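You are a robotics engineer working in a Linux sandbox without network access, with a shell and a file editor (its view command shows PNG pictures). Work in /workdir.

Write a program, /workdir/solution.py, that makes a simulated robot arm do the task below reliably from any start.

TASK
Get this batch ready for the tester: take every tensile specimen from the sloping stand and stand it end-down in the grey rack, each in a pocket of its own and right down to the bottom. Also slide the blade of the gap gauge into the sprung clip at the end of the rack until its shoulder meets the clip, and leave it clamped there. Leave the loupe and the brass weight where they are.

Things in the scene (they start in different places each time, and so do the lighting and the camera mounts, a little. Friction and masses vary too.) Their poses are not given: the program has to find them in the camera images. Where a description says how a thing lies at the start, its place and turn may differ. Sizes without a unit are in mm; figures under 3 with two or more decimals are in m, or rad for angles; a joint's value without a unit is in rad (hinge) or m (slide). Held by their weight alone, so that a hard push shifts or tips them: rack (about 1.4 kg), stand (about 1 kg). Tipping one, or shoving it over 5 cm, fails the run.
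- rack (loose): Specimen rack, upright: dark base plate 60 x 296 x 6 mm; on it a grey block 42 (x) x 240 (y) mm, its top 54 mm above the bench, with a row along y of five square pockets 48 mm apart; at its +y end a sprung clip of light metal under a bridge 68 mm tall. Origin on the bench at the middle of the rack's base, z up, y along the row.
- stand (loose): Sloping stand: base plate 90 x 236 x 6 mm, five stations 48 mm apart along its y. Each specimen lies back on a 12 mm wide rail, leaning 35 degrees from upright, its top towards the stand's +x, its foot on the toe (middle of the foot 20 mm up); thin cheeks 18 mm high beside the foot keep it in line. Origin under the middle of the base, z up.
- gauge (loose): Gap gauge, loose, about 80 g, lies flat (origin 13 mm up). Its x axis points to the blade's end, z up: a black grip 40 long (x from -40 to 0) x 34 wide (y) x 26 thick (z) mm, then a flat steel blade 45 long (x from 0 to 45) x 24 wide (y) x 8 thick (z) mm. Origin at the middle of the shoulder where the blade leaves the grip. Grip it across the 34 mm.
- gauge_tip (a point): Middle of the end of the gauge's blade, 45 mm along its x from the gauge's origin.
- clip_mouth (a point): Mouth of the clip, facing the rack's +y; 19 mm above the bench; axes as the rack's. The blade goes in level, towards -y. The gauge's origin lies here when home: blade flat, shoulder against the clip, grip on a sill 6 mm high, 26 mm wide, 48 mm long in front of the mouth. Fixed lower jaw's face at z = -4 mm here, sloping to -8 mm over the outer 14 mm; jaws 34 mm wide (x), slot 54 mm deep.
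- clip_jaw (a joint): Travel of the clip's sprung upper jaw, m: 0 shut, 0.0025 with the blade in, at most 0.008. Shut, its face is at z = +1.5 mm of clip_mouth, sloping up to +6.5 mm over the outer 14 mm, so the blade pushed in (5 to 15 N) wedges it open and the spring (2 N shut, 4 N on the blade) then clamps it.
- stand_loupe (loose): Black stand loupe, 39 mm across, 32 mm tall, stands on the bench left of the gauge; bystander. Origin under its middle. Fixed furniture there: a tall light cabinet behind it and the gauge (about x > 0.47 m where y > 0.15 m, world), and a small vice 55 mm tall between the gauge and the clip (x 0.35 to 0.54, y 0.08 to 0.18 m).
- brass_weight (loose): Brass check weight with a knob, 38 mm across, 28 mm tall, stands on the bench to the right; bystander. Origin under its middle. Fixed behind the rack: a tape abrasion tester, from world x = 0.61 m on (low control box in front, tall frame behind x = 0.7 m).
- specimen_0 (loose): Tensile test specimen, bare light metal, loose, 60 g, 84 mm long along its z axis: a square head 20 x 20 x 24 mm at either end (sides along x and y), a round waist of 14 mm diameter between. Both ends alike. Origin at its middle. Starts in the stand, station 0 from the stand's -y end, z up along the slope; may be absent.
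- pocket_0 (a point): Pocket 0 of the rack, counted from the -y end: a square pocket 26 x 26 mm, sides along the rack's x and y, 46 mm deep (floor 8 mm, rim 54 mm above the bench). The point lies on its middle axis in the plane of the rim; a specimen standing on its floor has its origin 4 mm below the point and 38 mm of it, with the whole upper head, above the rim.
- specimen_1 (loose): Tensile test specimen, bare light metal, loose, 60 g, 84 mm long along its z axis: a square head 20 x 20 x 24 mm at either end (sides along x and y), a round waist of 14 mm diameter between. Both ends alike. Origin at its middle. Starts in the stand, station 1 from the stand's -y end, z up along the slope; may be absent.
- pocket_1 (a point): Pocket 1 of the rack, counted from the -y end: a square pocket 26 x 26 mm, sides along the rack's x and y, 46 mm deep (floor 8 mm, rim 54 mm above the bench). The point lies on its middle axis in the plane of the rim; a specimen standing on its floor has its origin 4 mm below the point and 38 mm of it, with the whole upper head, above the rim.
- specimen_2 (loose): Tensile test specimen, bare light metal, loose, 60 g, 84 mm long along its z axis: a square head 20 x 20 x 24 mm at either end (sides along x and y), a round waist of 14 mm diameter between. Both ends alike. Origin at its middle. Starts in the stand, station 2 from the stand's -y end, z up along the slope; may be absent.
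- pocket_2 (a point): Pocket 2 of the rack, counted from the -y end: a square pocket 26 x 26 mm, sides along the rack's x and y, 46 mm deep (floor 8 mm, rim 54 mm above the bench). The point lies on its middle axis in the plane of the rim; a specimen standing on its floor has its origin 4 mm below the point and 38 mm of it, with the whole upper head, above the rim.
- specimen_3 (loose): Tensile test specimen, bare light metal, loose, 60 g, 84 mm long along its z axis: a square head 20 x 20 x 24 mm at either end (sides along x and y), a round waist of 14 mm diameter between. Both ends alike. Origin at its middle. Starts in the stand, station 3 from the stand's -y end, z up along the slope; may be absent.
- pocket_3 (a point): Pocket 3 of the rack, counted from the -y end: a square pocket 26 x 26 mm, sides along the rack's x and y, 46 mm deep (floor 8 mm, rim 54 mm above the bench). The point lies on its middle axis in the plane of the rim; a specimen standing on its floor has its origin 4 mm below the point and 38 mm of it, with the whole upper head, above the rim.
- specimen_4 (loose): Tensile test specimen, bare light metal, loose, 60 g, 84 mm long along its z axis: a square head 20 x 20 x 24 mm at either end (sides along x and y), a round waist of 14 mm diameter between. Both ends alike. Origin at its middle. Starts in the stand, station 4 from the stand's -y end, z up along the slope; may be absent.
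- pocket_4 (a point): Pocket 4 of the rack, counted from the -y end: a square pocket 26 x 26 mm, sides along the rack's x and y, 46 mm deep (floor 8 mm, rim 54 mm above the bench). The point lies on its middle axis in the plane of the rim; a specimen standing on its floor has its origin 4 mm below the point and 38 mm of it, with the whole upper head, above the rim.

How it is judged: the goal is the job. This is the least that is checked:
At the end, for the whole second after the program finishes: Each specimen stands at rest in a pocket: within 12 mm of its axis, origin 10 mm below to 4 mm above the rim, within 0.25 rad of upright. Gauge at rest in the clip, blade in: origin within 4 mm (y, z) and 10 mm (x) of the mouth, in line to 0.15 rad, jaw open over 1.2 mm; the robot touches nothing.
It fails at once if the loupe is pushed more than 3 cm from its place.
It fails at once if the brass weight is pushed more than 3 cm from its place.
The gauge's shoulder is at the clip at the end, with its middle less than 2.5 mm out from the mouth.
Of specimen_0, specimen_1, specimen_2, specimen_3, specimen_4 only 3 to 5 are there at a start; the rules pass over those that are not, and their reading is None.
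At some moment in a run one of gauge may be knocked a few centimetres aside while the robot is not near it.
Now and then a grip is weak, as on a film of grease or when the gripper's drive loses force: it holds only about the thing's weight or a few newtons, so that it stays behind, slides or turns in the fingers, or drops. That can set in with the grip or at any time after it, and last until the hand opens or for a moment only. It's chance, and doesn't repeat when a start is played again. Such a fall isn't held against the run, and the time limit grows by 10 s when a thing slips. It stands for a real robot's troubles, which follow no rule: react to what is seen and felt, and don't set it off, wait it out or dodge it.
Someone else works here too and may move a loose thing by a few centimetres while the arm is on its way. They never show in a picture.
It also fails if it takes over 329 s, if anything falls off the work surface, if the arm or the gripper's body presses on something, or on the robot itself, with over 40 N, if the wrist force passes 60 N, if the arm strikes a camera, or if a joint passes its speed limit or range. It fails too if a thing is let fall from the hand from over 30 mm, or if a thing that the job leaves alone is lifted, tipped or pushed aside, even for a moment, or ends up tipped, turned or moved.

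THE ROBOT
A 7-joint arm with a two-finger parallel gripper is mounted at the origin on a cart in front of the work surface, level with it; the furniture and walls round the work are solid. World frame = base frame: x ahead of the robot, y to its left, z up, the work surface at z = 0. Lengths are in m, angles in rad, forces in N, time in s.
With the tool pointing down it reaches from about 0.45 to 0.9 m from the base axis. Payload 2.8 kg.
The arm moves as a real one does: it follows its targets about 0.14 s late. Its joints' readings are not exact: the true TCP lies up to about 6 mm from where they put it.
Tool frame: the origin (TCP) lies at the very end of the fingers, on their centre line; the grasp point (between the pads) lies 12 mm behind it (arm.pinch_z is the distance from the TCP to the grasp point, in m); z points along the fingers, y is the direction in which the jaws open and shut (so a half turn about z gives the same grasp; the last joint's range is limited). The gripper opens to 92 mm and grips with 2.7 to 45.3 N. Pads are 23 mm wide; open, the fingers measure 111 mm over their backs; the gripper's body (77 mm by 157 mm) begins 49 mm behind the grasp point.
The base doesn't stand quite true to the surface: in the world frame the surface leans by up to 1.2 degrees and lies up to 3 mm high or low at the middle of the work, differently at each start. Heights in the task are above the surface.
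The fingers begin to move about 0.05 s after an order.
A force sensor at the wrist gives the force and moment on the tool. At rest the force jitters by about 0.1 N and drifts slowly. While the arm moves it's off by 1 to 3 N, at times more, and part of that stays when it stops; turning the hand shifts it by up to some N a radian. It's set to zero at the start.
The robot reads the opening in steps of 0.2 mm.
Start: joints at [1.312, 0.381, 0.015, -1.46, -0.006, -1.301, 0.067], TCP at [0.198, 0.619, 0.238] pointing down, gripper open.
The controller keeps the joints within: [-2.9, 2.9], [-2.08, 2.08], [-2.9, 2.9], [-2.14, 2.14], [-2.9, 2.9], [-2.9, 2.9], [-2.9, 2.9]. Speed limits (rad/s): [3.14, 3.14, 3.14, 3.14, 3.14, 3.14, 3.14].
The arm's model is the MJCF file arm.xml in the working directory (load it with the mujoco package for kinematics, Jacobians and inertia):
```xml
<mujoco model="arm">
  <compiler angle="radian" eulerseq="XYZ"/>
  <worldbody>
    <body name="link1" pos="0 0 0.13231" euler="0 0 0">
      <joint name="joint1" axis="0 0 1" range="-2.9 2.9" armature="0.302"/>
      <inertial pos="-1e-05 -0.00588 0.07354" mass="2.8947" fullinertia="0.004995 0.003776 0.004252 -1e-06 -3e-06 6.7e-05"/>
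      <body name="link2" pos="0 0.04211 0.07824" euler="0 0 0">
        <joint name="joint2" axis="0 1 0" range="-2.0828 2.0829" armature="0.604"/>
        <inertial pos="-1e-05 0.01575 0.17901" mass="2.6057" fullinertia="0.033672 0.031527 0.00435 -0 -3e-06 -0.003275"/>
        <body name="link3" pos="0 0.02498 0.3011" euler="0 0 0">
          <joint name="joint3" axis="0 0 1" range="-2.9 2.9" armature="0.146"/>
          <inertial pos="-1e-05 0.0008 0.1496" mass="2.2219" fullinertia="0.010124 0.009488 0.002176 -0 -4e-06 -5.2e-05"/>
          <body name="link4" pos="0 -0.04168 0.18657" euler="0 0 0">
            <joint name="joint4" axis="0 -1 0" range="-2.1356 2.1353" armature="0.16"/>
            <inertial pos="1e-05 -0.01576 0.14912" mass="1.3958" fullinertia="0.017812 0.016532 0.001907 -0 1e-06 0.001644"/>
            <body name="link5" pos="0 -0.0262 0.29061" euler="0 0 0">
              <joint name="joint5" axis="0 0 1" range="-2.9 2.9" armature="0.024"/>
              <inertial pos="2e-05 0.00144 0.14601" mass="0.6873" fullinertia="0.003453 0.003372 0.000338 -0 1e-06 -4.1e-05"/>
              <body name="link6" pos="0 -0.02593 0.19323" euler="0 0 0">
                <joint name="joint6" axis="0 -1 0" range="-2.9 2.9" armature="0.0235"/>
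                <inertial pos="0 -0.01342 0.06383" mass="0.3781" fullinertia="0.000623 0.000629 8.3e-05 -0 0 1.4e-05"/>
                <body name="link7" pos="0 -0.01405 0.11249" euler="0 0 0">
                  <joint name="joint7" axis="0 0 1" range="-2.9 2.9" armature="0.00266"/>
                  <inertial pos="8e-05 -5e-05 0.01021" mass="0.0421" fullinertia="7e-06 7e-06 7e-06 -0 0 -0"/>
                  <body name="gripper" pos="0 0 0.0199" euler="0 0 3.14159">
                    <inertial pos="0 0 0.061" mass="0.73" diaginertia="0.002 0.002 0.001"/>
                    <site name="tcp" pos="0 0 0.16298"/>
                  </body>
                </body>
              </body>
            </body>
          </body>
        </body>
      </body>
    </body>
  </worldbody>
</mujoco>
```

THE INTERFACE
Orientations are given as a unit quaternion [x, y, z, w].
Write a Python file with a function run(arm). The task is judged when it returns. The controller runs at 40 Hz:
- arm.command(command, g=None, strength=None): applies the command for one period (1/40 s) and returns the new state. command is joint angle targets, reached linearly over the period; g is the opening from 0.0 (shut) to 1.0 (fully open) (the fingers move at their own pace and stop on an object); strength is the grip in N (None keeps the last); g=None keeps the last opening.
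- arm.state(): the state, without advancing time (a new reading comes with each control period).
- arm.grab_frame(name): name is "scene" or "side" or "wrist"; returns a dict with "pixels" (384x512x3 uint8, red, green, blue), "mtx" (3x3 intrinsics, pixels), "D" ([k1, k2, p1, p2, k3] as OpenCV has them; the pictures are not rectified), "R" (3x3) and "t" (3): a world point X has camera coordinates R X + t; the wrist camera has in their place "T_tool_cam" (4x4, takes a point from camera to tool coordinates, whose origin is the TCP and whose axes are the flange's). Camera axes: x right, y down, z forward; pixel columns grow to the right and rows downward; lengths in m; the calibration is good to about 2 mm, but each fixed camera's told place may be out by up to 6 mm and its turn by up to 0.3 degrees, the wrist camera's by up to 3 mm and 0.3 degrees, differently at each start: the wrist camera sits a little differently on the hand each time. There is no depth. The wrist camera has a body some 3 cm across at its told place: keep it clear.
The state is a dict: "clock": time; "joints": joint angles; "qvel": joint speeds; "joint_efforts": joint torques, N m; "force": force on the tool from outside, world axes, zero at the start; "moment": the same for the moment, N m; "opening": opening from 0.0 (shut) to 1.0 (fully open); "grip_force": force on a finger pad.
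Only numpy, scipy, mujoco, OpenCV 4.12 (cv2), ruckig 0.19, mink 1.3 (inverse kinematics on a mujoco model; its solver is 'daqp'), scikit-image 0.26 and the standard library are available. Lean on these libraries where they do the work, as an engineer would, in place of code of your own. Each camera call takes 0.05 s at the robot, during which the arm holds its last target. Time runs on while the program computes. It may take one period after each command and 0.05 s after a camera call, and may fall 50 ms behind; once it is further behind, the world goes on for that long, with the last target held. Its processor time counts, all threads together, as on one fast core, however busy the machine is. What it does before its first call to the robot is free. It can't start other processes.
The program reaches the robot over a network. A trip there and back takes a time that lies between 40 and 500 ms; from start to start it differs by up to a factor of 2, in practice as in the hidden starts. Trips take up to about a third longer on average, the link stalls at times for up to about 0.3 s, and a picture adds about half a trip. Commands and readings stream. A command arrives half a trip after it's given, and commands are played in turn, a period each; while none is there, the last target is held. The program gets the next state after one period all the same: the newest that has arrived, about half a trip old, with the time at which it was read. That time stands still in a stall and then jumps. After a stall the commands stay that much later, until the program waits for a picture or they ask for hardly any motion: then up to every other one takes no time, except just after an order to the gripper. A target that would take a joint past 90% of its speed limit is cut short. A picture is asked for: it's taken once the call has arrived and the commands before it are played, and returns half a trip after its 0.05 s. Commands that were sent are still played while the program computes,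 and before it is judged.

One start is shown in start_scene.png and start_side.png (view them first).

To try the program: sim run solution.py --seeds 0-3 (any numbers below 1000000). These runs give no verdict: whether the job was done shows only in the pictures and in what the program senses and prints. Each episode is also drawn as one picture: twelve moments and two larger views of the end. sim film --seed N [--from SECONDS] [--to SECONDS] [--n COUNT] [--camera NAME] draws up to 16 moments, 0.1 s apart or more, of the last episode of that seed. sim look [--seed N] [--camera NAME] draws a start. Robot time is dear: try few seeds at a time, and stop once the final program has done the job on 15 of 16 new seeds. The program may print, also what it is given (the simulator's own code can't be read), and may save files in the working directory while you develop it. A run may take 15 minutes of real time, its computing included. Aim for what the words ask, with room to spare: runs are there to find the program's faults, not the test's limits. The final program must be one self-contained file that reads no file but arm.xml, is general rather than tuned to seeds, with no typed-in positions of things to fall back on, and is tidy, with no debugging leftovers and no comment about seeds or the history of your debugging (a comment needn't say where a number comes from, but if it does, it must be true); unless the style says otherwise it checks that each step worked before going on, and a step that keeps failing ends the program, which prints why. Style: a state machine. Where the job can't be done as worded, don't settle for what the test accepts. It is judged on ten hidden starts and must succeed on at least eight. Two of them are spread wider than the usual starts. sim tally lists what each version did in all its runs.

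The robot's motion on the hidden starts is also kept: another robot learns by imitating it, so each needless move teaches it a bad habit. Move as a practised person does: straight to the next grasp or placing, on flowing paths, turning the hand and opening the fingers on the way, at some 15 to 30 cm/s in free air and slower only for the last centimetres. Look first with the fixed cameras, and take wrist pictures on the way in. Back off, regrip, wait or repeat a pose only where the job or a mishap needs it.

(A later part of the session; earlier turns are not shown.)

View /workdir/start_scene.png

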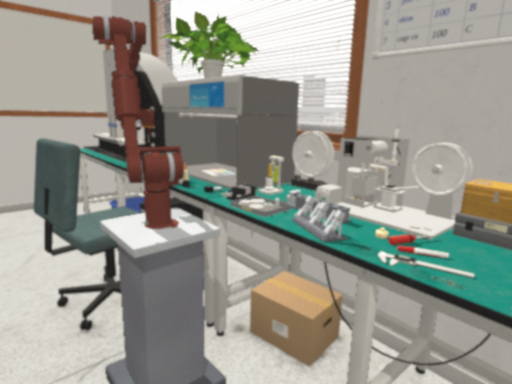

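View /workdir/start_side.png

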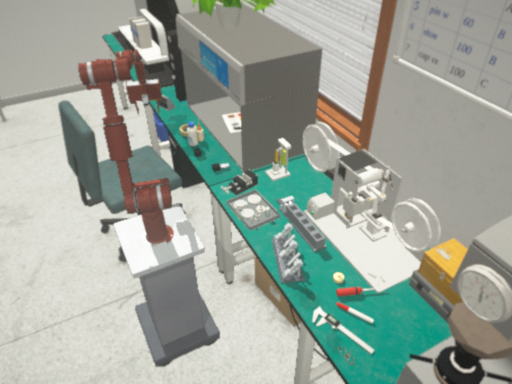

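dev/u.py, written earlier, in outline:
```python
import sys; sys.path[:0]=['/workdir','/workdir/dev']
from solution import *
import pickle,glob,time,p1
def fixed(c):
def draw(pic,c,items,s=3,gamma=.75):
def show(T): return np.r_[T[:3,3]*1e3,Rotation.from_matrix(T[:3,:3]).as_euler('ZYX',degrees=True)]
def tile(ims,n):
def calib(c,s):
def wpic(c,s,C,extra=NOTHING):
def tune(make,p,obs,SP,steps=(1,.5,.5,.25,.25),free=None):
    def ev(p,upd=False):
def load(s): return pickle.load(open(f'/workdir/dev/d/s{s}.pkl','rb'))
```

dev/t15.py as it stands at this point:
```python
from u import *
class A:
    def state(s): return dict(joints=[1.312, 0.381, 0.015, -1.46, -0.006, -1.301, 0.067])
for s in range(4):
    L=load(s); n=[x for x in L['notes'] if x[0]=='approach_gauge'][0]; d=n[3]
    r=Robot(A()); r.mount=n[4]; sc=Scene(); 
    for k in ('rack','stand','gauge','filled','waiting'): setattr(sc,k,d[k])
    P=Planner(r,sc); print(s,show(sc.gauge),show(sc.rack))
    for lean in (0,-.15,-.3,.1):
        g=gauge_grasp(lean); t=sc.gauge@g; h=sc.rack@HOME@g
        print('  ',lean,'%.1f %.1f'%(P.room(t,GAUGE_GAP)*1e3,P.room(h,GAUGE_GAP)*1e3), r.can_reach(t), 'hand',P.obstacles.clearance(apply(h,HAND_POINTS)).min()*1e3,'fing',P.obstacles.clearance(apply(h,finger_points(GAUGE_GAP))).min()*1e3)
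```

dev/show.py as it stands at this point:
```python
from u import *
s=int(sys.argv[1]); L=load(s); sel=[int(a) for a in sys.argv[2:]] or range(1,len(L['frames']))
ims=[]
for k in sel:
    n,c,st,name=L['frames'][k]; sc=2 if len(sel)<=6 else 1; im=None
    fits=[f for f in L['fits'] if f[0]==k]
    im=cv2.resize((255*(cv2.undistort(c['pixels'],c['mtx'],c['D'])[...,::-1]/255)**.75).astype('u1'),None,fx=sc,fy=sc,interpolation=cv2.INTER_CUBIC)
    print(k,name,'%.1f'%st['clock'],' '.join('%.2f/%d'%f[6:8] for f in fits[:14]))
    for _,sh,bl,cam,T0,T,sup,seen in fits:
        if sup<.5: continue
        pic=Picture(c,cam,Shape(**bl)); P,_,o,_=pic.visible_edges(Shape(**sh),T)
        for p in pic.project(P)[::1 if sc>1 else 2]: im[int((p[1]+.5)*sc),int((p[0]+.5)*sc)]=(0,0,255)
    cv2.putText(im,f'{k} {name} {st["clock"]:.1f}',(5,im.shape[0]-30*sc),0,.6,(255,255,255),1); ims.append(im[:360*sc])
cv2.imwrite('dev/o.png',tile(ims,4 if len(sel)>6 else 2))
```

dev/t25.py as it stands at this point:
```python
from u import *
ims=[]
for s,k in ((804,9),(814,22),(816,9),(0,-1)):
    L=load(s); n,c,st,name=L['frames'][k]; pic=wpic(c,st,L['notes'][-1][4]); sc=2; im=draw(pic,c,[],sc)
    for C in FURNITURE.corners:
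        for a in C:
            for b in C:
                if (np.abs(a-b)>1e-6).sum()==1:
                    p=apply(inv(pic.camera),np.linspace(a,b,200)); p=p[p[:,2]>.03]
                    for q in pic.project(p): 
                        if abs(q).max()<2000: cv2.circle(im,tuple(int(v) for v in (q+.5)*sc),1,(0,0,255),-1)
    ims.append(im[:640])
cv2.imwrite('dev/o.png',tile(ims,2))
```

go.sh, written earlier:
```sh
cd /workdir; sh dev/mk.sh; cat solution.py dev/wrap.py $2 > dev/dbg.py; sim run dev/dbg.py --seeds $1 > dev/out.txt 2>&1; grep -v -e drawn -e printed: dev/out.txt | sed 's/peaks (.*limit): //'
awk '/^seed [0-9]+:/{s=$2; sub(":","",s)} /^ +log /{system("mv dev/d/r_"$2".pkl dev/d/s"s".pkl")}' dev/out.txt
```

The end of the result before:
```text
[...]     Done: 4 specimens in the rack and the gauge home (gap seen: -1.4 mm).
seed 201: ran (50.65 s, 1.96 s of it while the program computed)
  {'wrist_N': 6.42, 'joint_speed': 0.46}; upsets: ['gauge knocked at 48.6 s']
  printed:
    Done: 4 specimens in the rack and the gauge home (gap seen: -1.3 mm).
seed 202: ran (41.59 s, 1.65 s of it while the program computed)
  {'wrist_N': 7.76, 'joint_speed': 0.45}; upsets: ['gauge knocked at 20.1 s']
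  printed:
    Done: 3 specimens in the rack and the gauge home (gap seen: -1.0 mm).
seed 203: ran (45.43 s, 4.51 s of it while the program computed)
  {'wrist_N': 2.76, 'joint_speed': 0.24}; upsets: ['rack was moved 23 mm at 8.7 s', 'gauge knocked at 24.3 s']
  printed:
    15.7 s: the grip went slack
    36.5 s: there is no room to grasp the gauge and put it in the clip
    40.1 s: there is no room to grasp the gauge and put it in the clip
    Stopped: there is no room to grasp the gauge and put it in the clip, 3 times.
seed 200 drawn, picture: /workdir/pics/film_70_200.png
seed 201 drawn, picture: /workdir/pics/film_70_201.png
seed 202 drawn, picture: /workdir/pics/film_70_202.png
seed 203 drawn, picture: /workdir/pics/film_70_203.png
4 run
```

```bash
cd /workdir && sh dev/go.sh 203; cat > dev/t15.py <<'E'
from u import *
class A:
    def state(s): return dict(joints=[1.312, 0.381, 0.015, -1.46, -0.006, -1.301, 0.067])
L=load(int(sys.argv[1])); print([show(L['notes'][0][3][k]) for k in ('rack','stand','gauge')])
n=[x for x in L['notes'] if x[0]=='approach_gauge'][0]; d=n[3]
r=Robot(A()); r.mount=n[4]; sc=Scene()
for k in ('rack','stand','gauge','filled','waiting'): setattr(sc,k,d[k])
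P=Planner(r,sc); print(show(sc.gauge),show(sc.rack),show(sc.stand))
for h in (7,13):
  for lean in (0.1,0,-.12,-.24,-.36,-.42):
    g=gauge_grasp(lean,h); t=sc.gauge@g
    print('  ',h,lean,'%.1f %.1f'%(P.room(t,GAUGE_GAP)*1e3,P.room_at_clip(g)*1e3), r.can_reach(t),r.posture(t),show(t@r.mount)[:3])
E
python dev/t15.py 203; python dev/show.py 203 7 8 9
```

View /workdir/dev/o.png

```text
seed 203: ran (44.33 s, 4.36 s of it while the program computed)
  {'wrist_N': 2.81, 'joint_speed': 0.24}; upsets: ['rack was moved 23 mm at 8.6 s', 'gauge knocked at 24.3 s']
    35.5 s: there is no room to grasp the gauge and put it in the clip
    39.1 s: there is no room to grasp the gauge and put it in the clip
    Stopped: there is no room to grasp the gauge and put it in the clip, 3 times.
    log 1799222856.092
1 run
[array([ 572.48, -144.76,    0.  ,    0.11,    0.  ,    0.  ]), array([ 419.11, -392.89,    0.  ,   -3.57,    0.  ,    0.  ]), array([445.34, 378.84,  13.  ,  29.41,  -0.  ,   0.  ])]
[445.34 378.84  13.    29.41  -0.     0.  ] [ 552.48 -132.97    6.61   -0.23   -0.62   -1.2 ] [ 410.94 -401.      8.16   -4.15   -0.59   -0.82]
   7 0.1 -inf -inf True [ 0.77  0.52  0.   -1.81  0.03 -0.91  0.24] [488.58 426.8  147.67]
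   7 0 3.2 -inf True [ 0.78  0.47  0.   -1.88  0.   -0.79  0.27] [477.13 420.35 155.14]
   7 -0.12 10.3 -inf True [ 0.8   0.42 -0.   -1.97 -0.06 -0.63  0.33] [462.61 412.16 162.32]
   7 -0.24 16.0 -inf True [ 0.82  0.38 -0.   -2.06 -0.16 -0.47  0.44] [447.44 403.61 167.45]
   7 -0.36 19.8 -inf True [ 1.14  0.44 -0.34 -2.08  0.08 -0.31  0.26] [431.86 394.82 170.46]
   7 -0.42 16.6 -inf True [ 1.28  0.48 -0.5  -2.08  0.32 -0.25  0.07] [423.97 390.38 171.15]
   13 0.1 -inf -inf True [ 0.77  0.51  0.   -1.81  0.03 -0.92  0.24] [488.58 426.8  153.67]
   13 0 3.2 -inf True [ 0.78  0.46  0.   -1.88  0.   -0.8   0.27] [477.13 420.35 161.14]
   13 -0.12 10.3 -inf True [ 0.8   0.41 -0.   -1.97 -0.06 -0.64  0.33] [462.61 412.16 168.32]
   13 -0.24 16.0 -inf True [ 0.82  0.37 -0.   -2.06 -0.15 -0.48  0.43] [447.44 403.61 173.45]
   13 -0.36 22.0 -inf True [ 1.14  0.42 -0.34 -2.08  0.06 -0.32  0.28] [431.86 394.82 176.46]
   13 -0.42 22.6 -inf True [ 1.29  0.47 -0.5  -2.08  0.29 -0.26  0.09] [423.97 390.38 177.15]
7 approach_stand 29.7 0.79/1936 0.80/1936 0.05/189 0.87/168 0.08/171 0.03/203 0.05/228
8 aim_specimen 33.5 0.76/349 0.76/348 0.64/314 0.67/370 0.49/278 0.89/1200 0.35/1187 1.00/103 1.00/103 0.94/103 1.00/103 1.00/103 1.00/103 1.00/103
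9 seek_gauge 39.1 0.90/232 0.90/232 0.89/246 0.89/232 0.90/233 0.91/249 0.79/284 0.51/239 0.90/233 0.52/240 0.91/232 0.47/256 0.29/326 0.26/315
```

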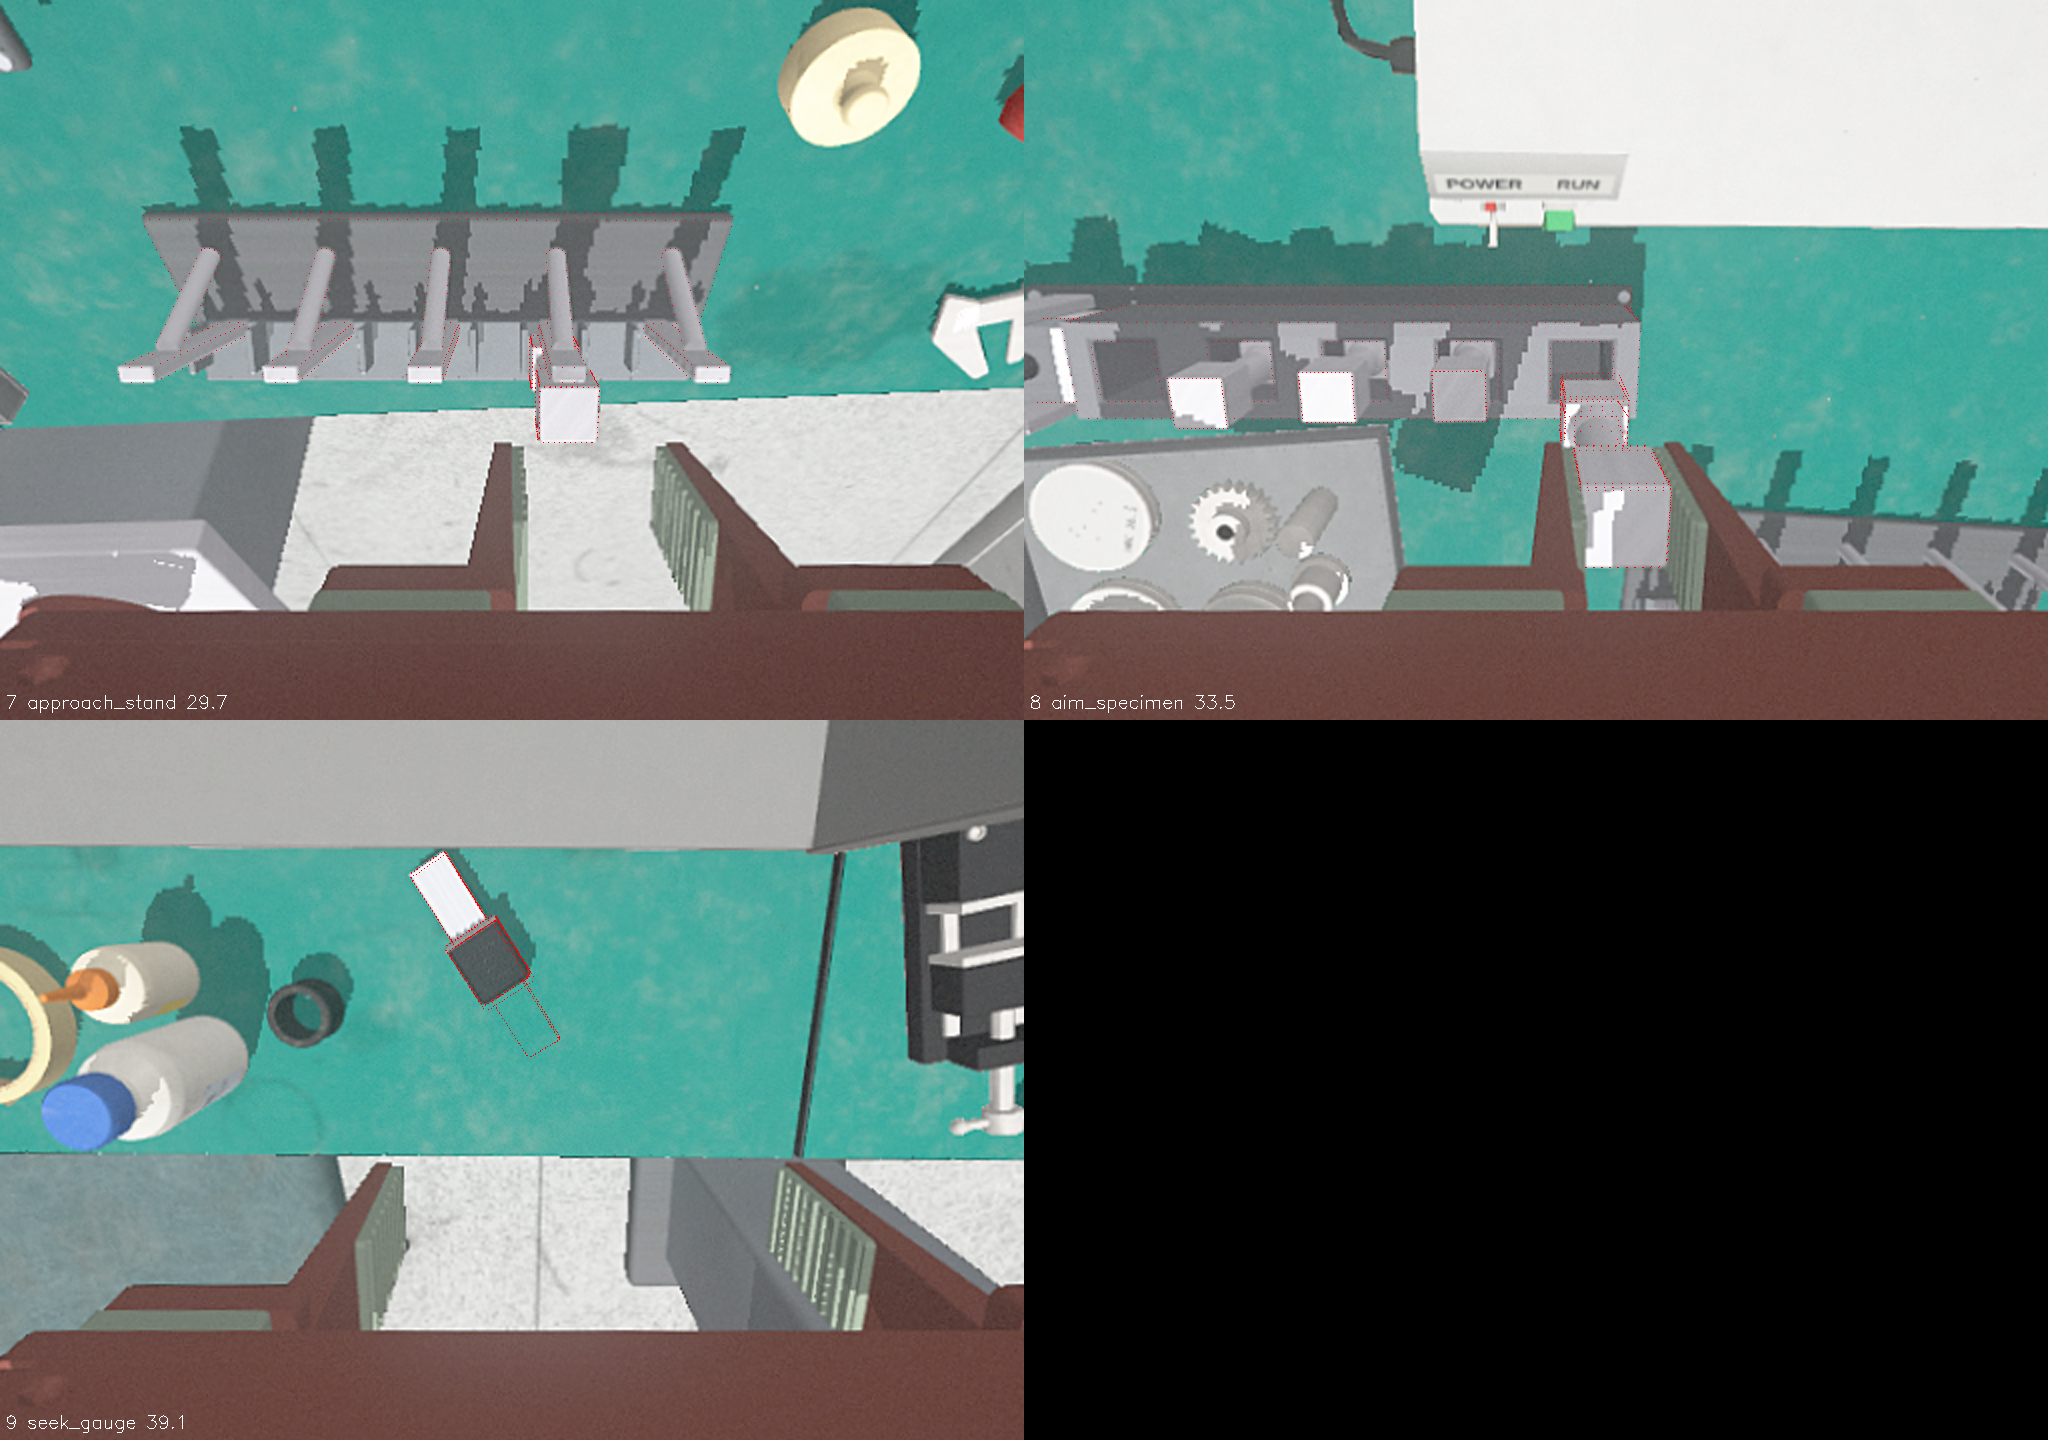

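```bash
cd /workdir && cat > dev/p_probe.py <<'E'

def survey(self):
    r=self.robot
    for yaw,y,z in ((np.pi/2,.42,.06),(0,.42,.06),(0,.30,.06)):
        r.move((pose((.40,y,.15),yaw)@DOWN,FAST),(pose((.40,y,z),yaw)@DOWN,BRISK)); r.look()
        ok=r.move((pose((.465,y,z),yaw)@DOWN,.04),blocked=r.force_guard(6)); r.look(); print(yaw,ok,_show(r.tool),r.force.round(1))
        r.move((pose((.40,y,z),yaw)@DOWN,BRISK))
    for p in ((.40,.25,.2,0,-.5),(.42,.12,.13,0,0),(.5,.0,.12,np.pi/2,-.3)):
        r.move((pose(p[:3],p[3],p[4])@DOWN,FAST)); r.look()
Job.survey=survey
E
sh dev/go.sh 5 dev/p_probe.py; cat > dev/t25.py <<'E'
from u import *
ims=[]; L=load(5)
for k in (4,5,6,7,8):
    n,c,st,name=L['frames'][k]; pic=wpic(c,st,L['notes'][-1][4]); sc=2; im=draw(pic,c,[],sc)
    for C in FURNITURE.corners:
        for a in C:
            for b in C:
                if np.abs((a-b)).round(4).astype(bool).sum()==1 or (len(C)==8 and sorted(np.linalg.norm(C-a,axis=1))[3]>=np.linalg.norm(a-b)>0 and abs(a[2]-b[2])<1e-6 and C[:,2].max()<.06):
                    p=apply(inv(pic.camera),np.linspace(a,b,300)); p=p[p[:,2]>.03]
                    for q in pic.project(p): 
                        if abs(q).max()<2000: cv2.circle(im,tuple(int(v) for v in (q+.5)*sc),1,(0,0,255),-1)
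    ims.append(im[:640])
cv2.imwrite('dev/o.png',tile(ims,2))
E
python dev/t25.py
```

View /workdir/dev/o.png

```text
seed 5: ran (25.61 s)
  {'wrist_N': 1.27, 'joint_speed': 0.68}; upsets: ['gauge knocked at 22.6 s']
    1.5707963267948966 True [465.0, 420.0, 60.0, 90.0, 0.0, -180.0] [-0.8 -0.5 -0.1]
    0 True [464.9, 420.1, 60.0, 0.0, 0.0, -180.0] [ 3.5 -1.1 -0.1]
    0 True [465.0, 299.9, 60.0, -0.0, -0.0, 180.0] [ 3.4 -1.3  0.1]
    log 1799222959.582
1 run
```

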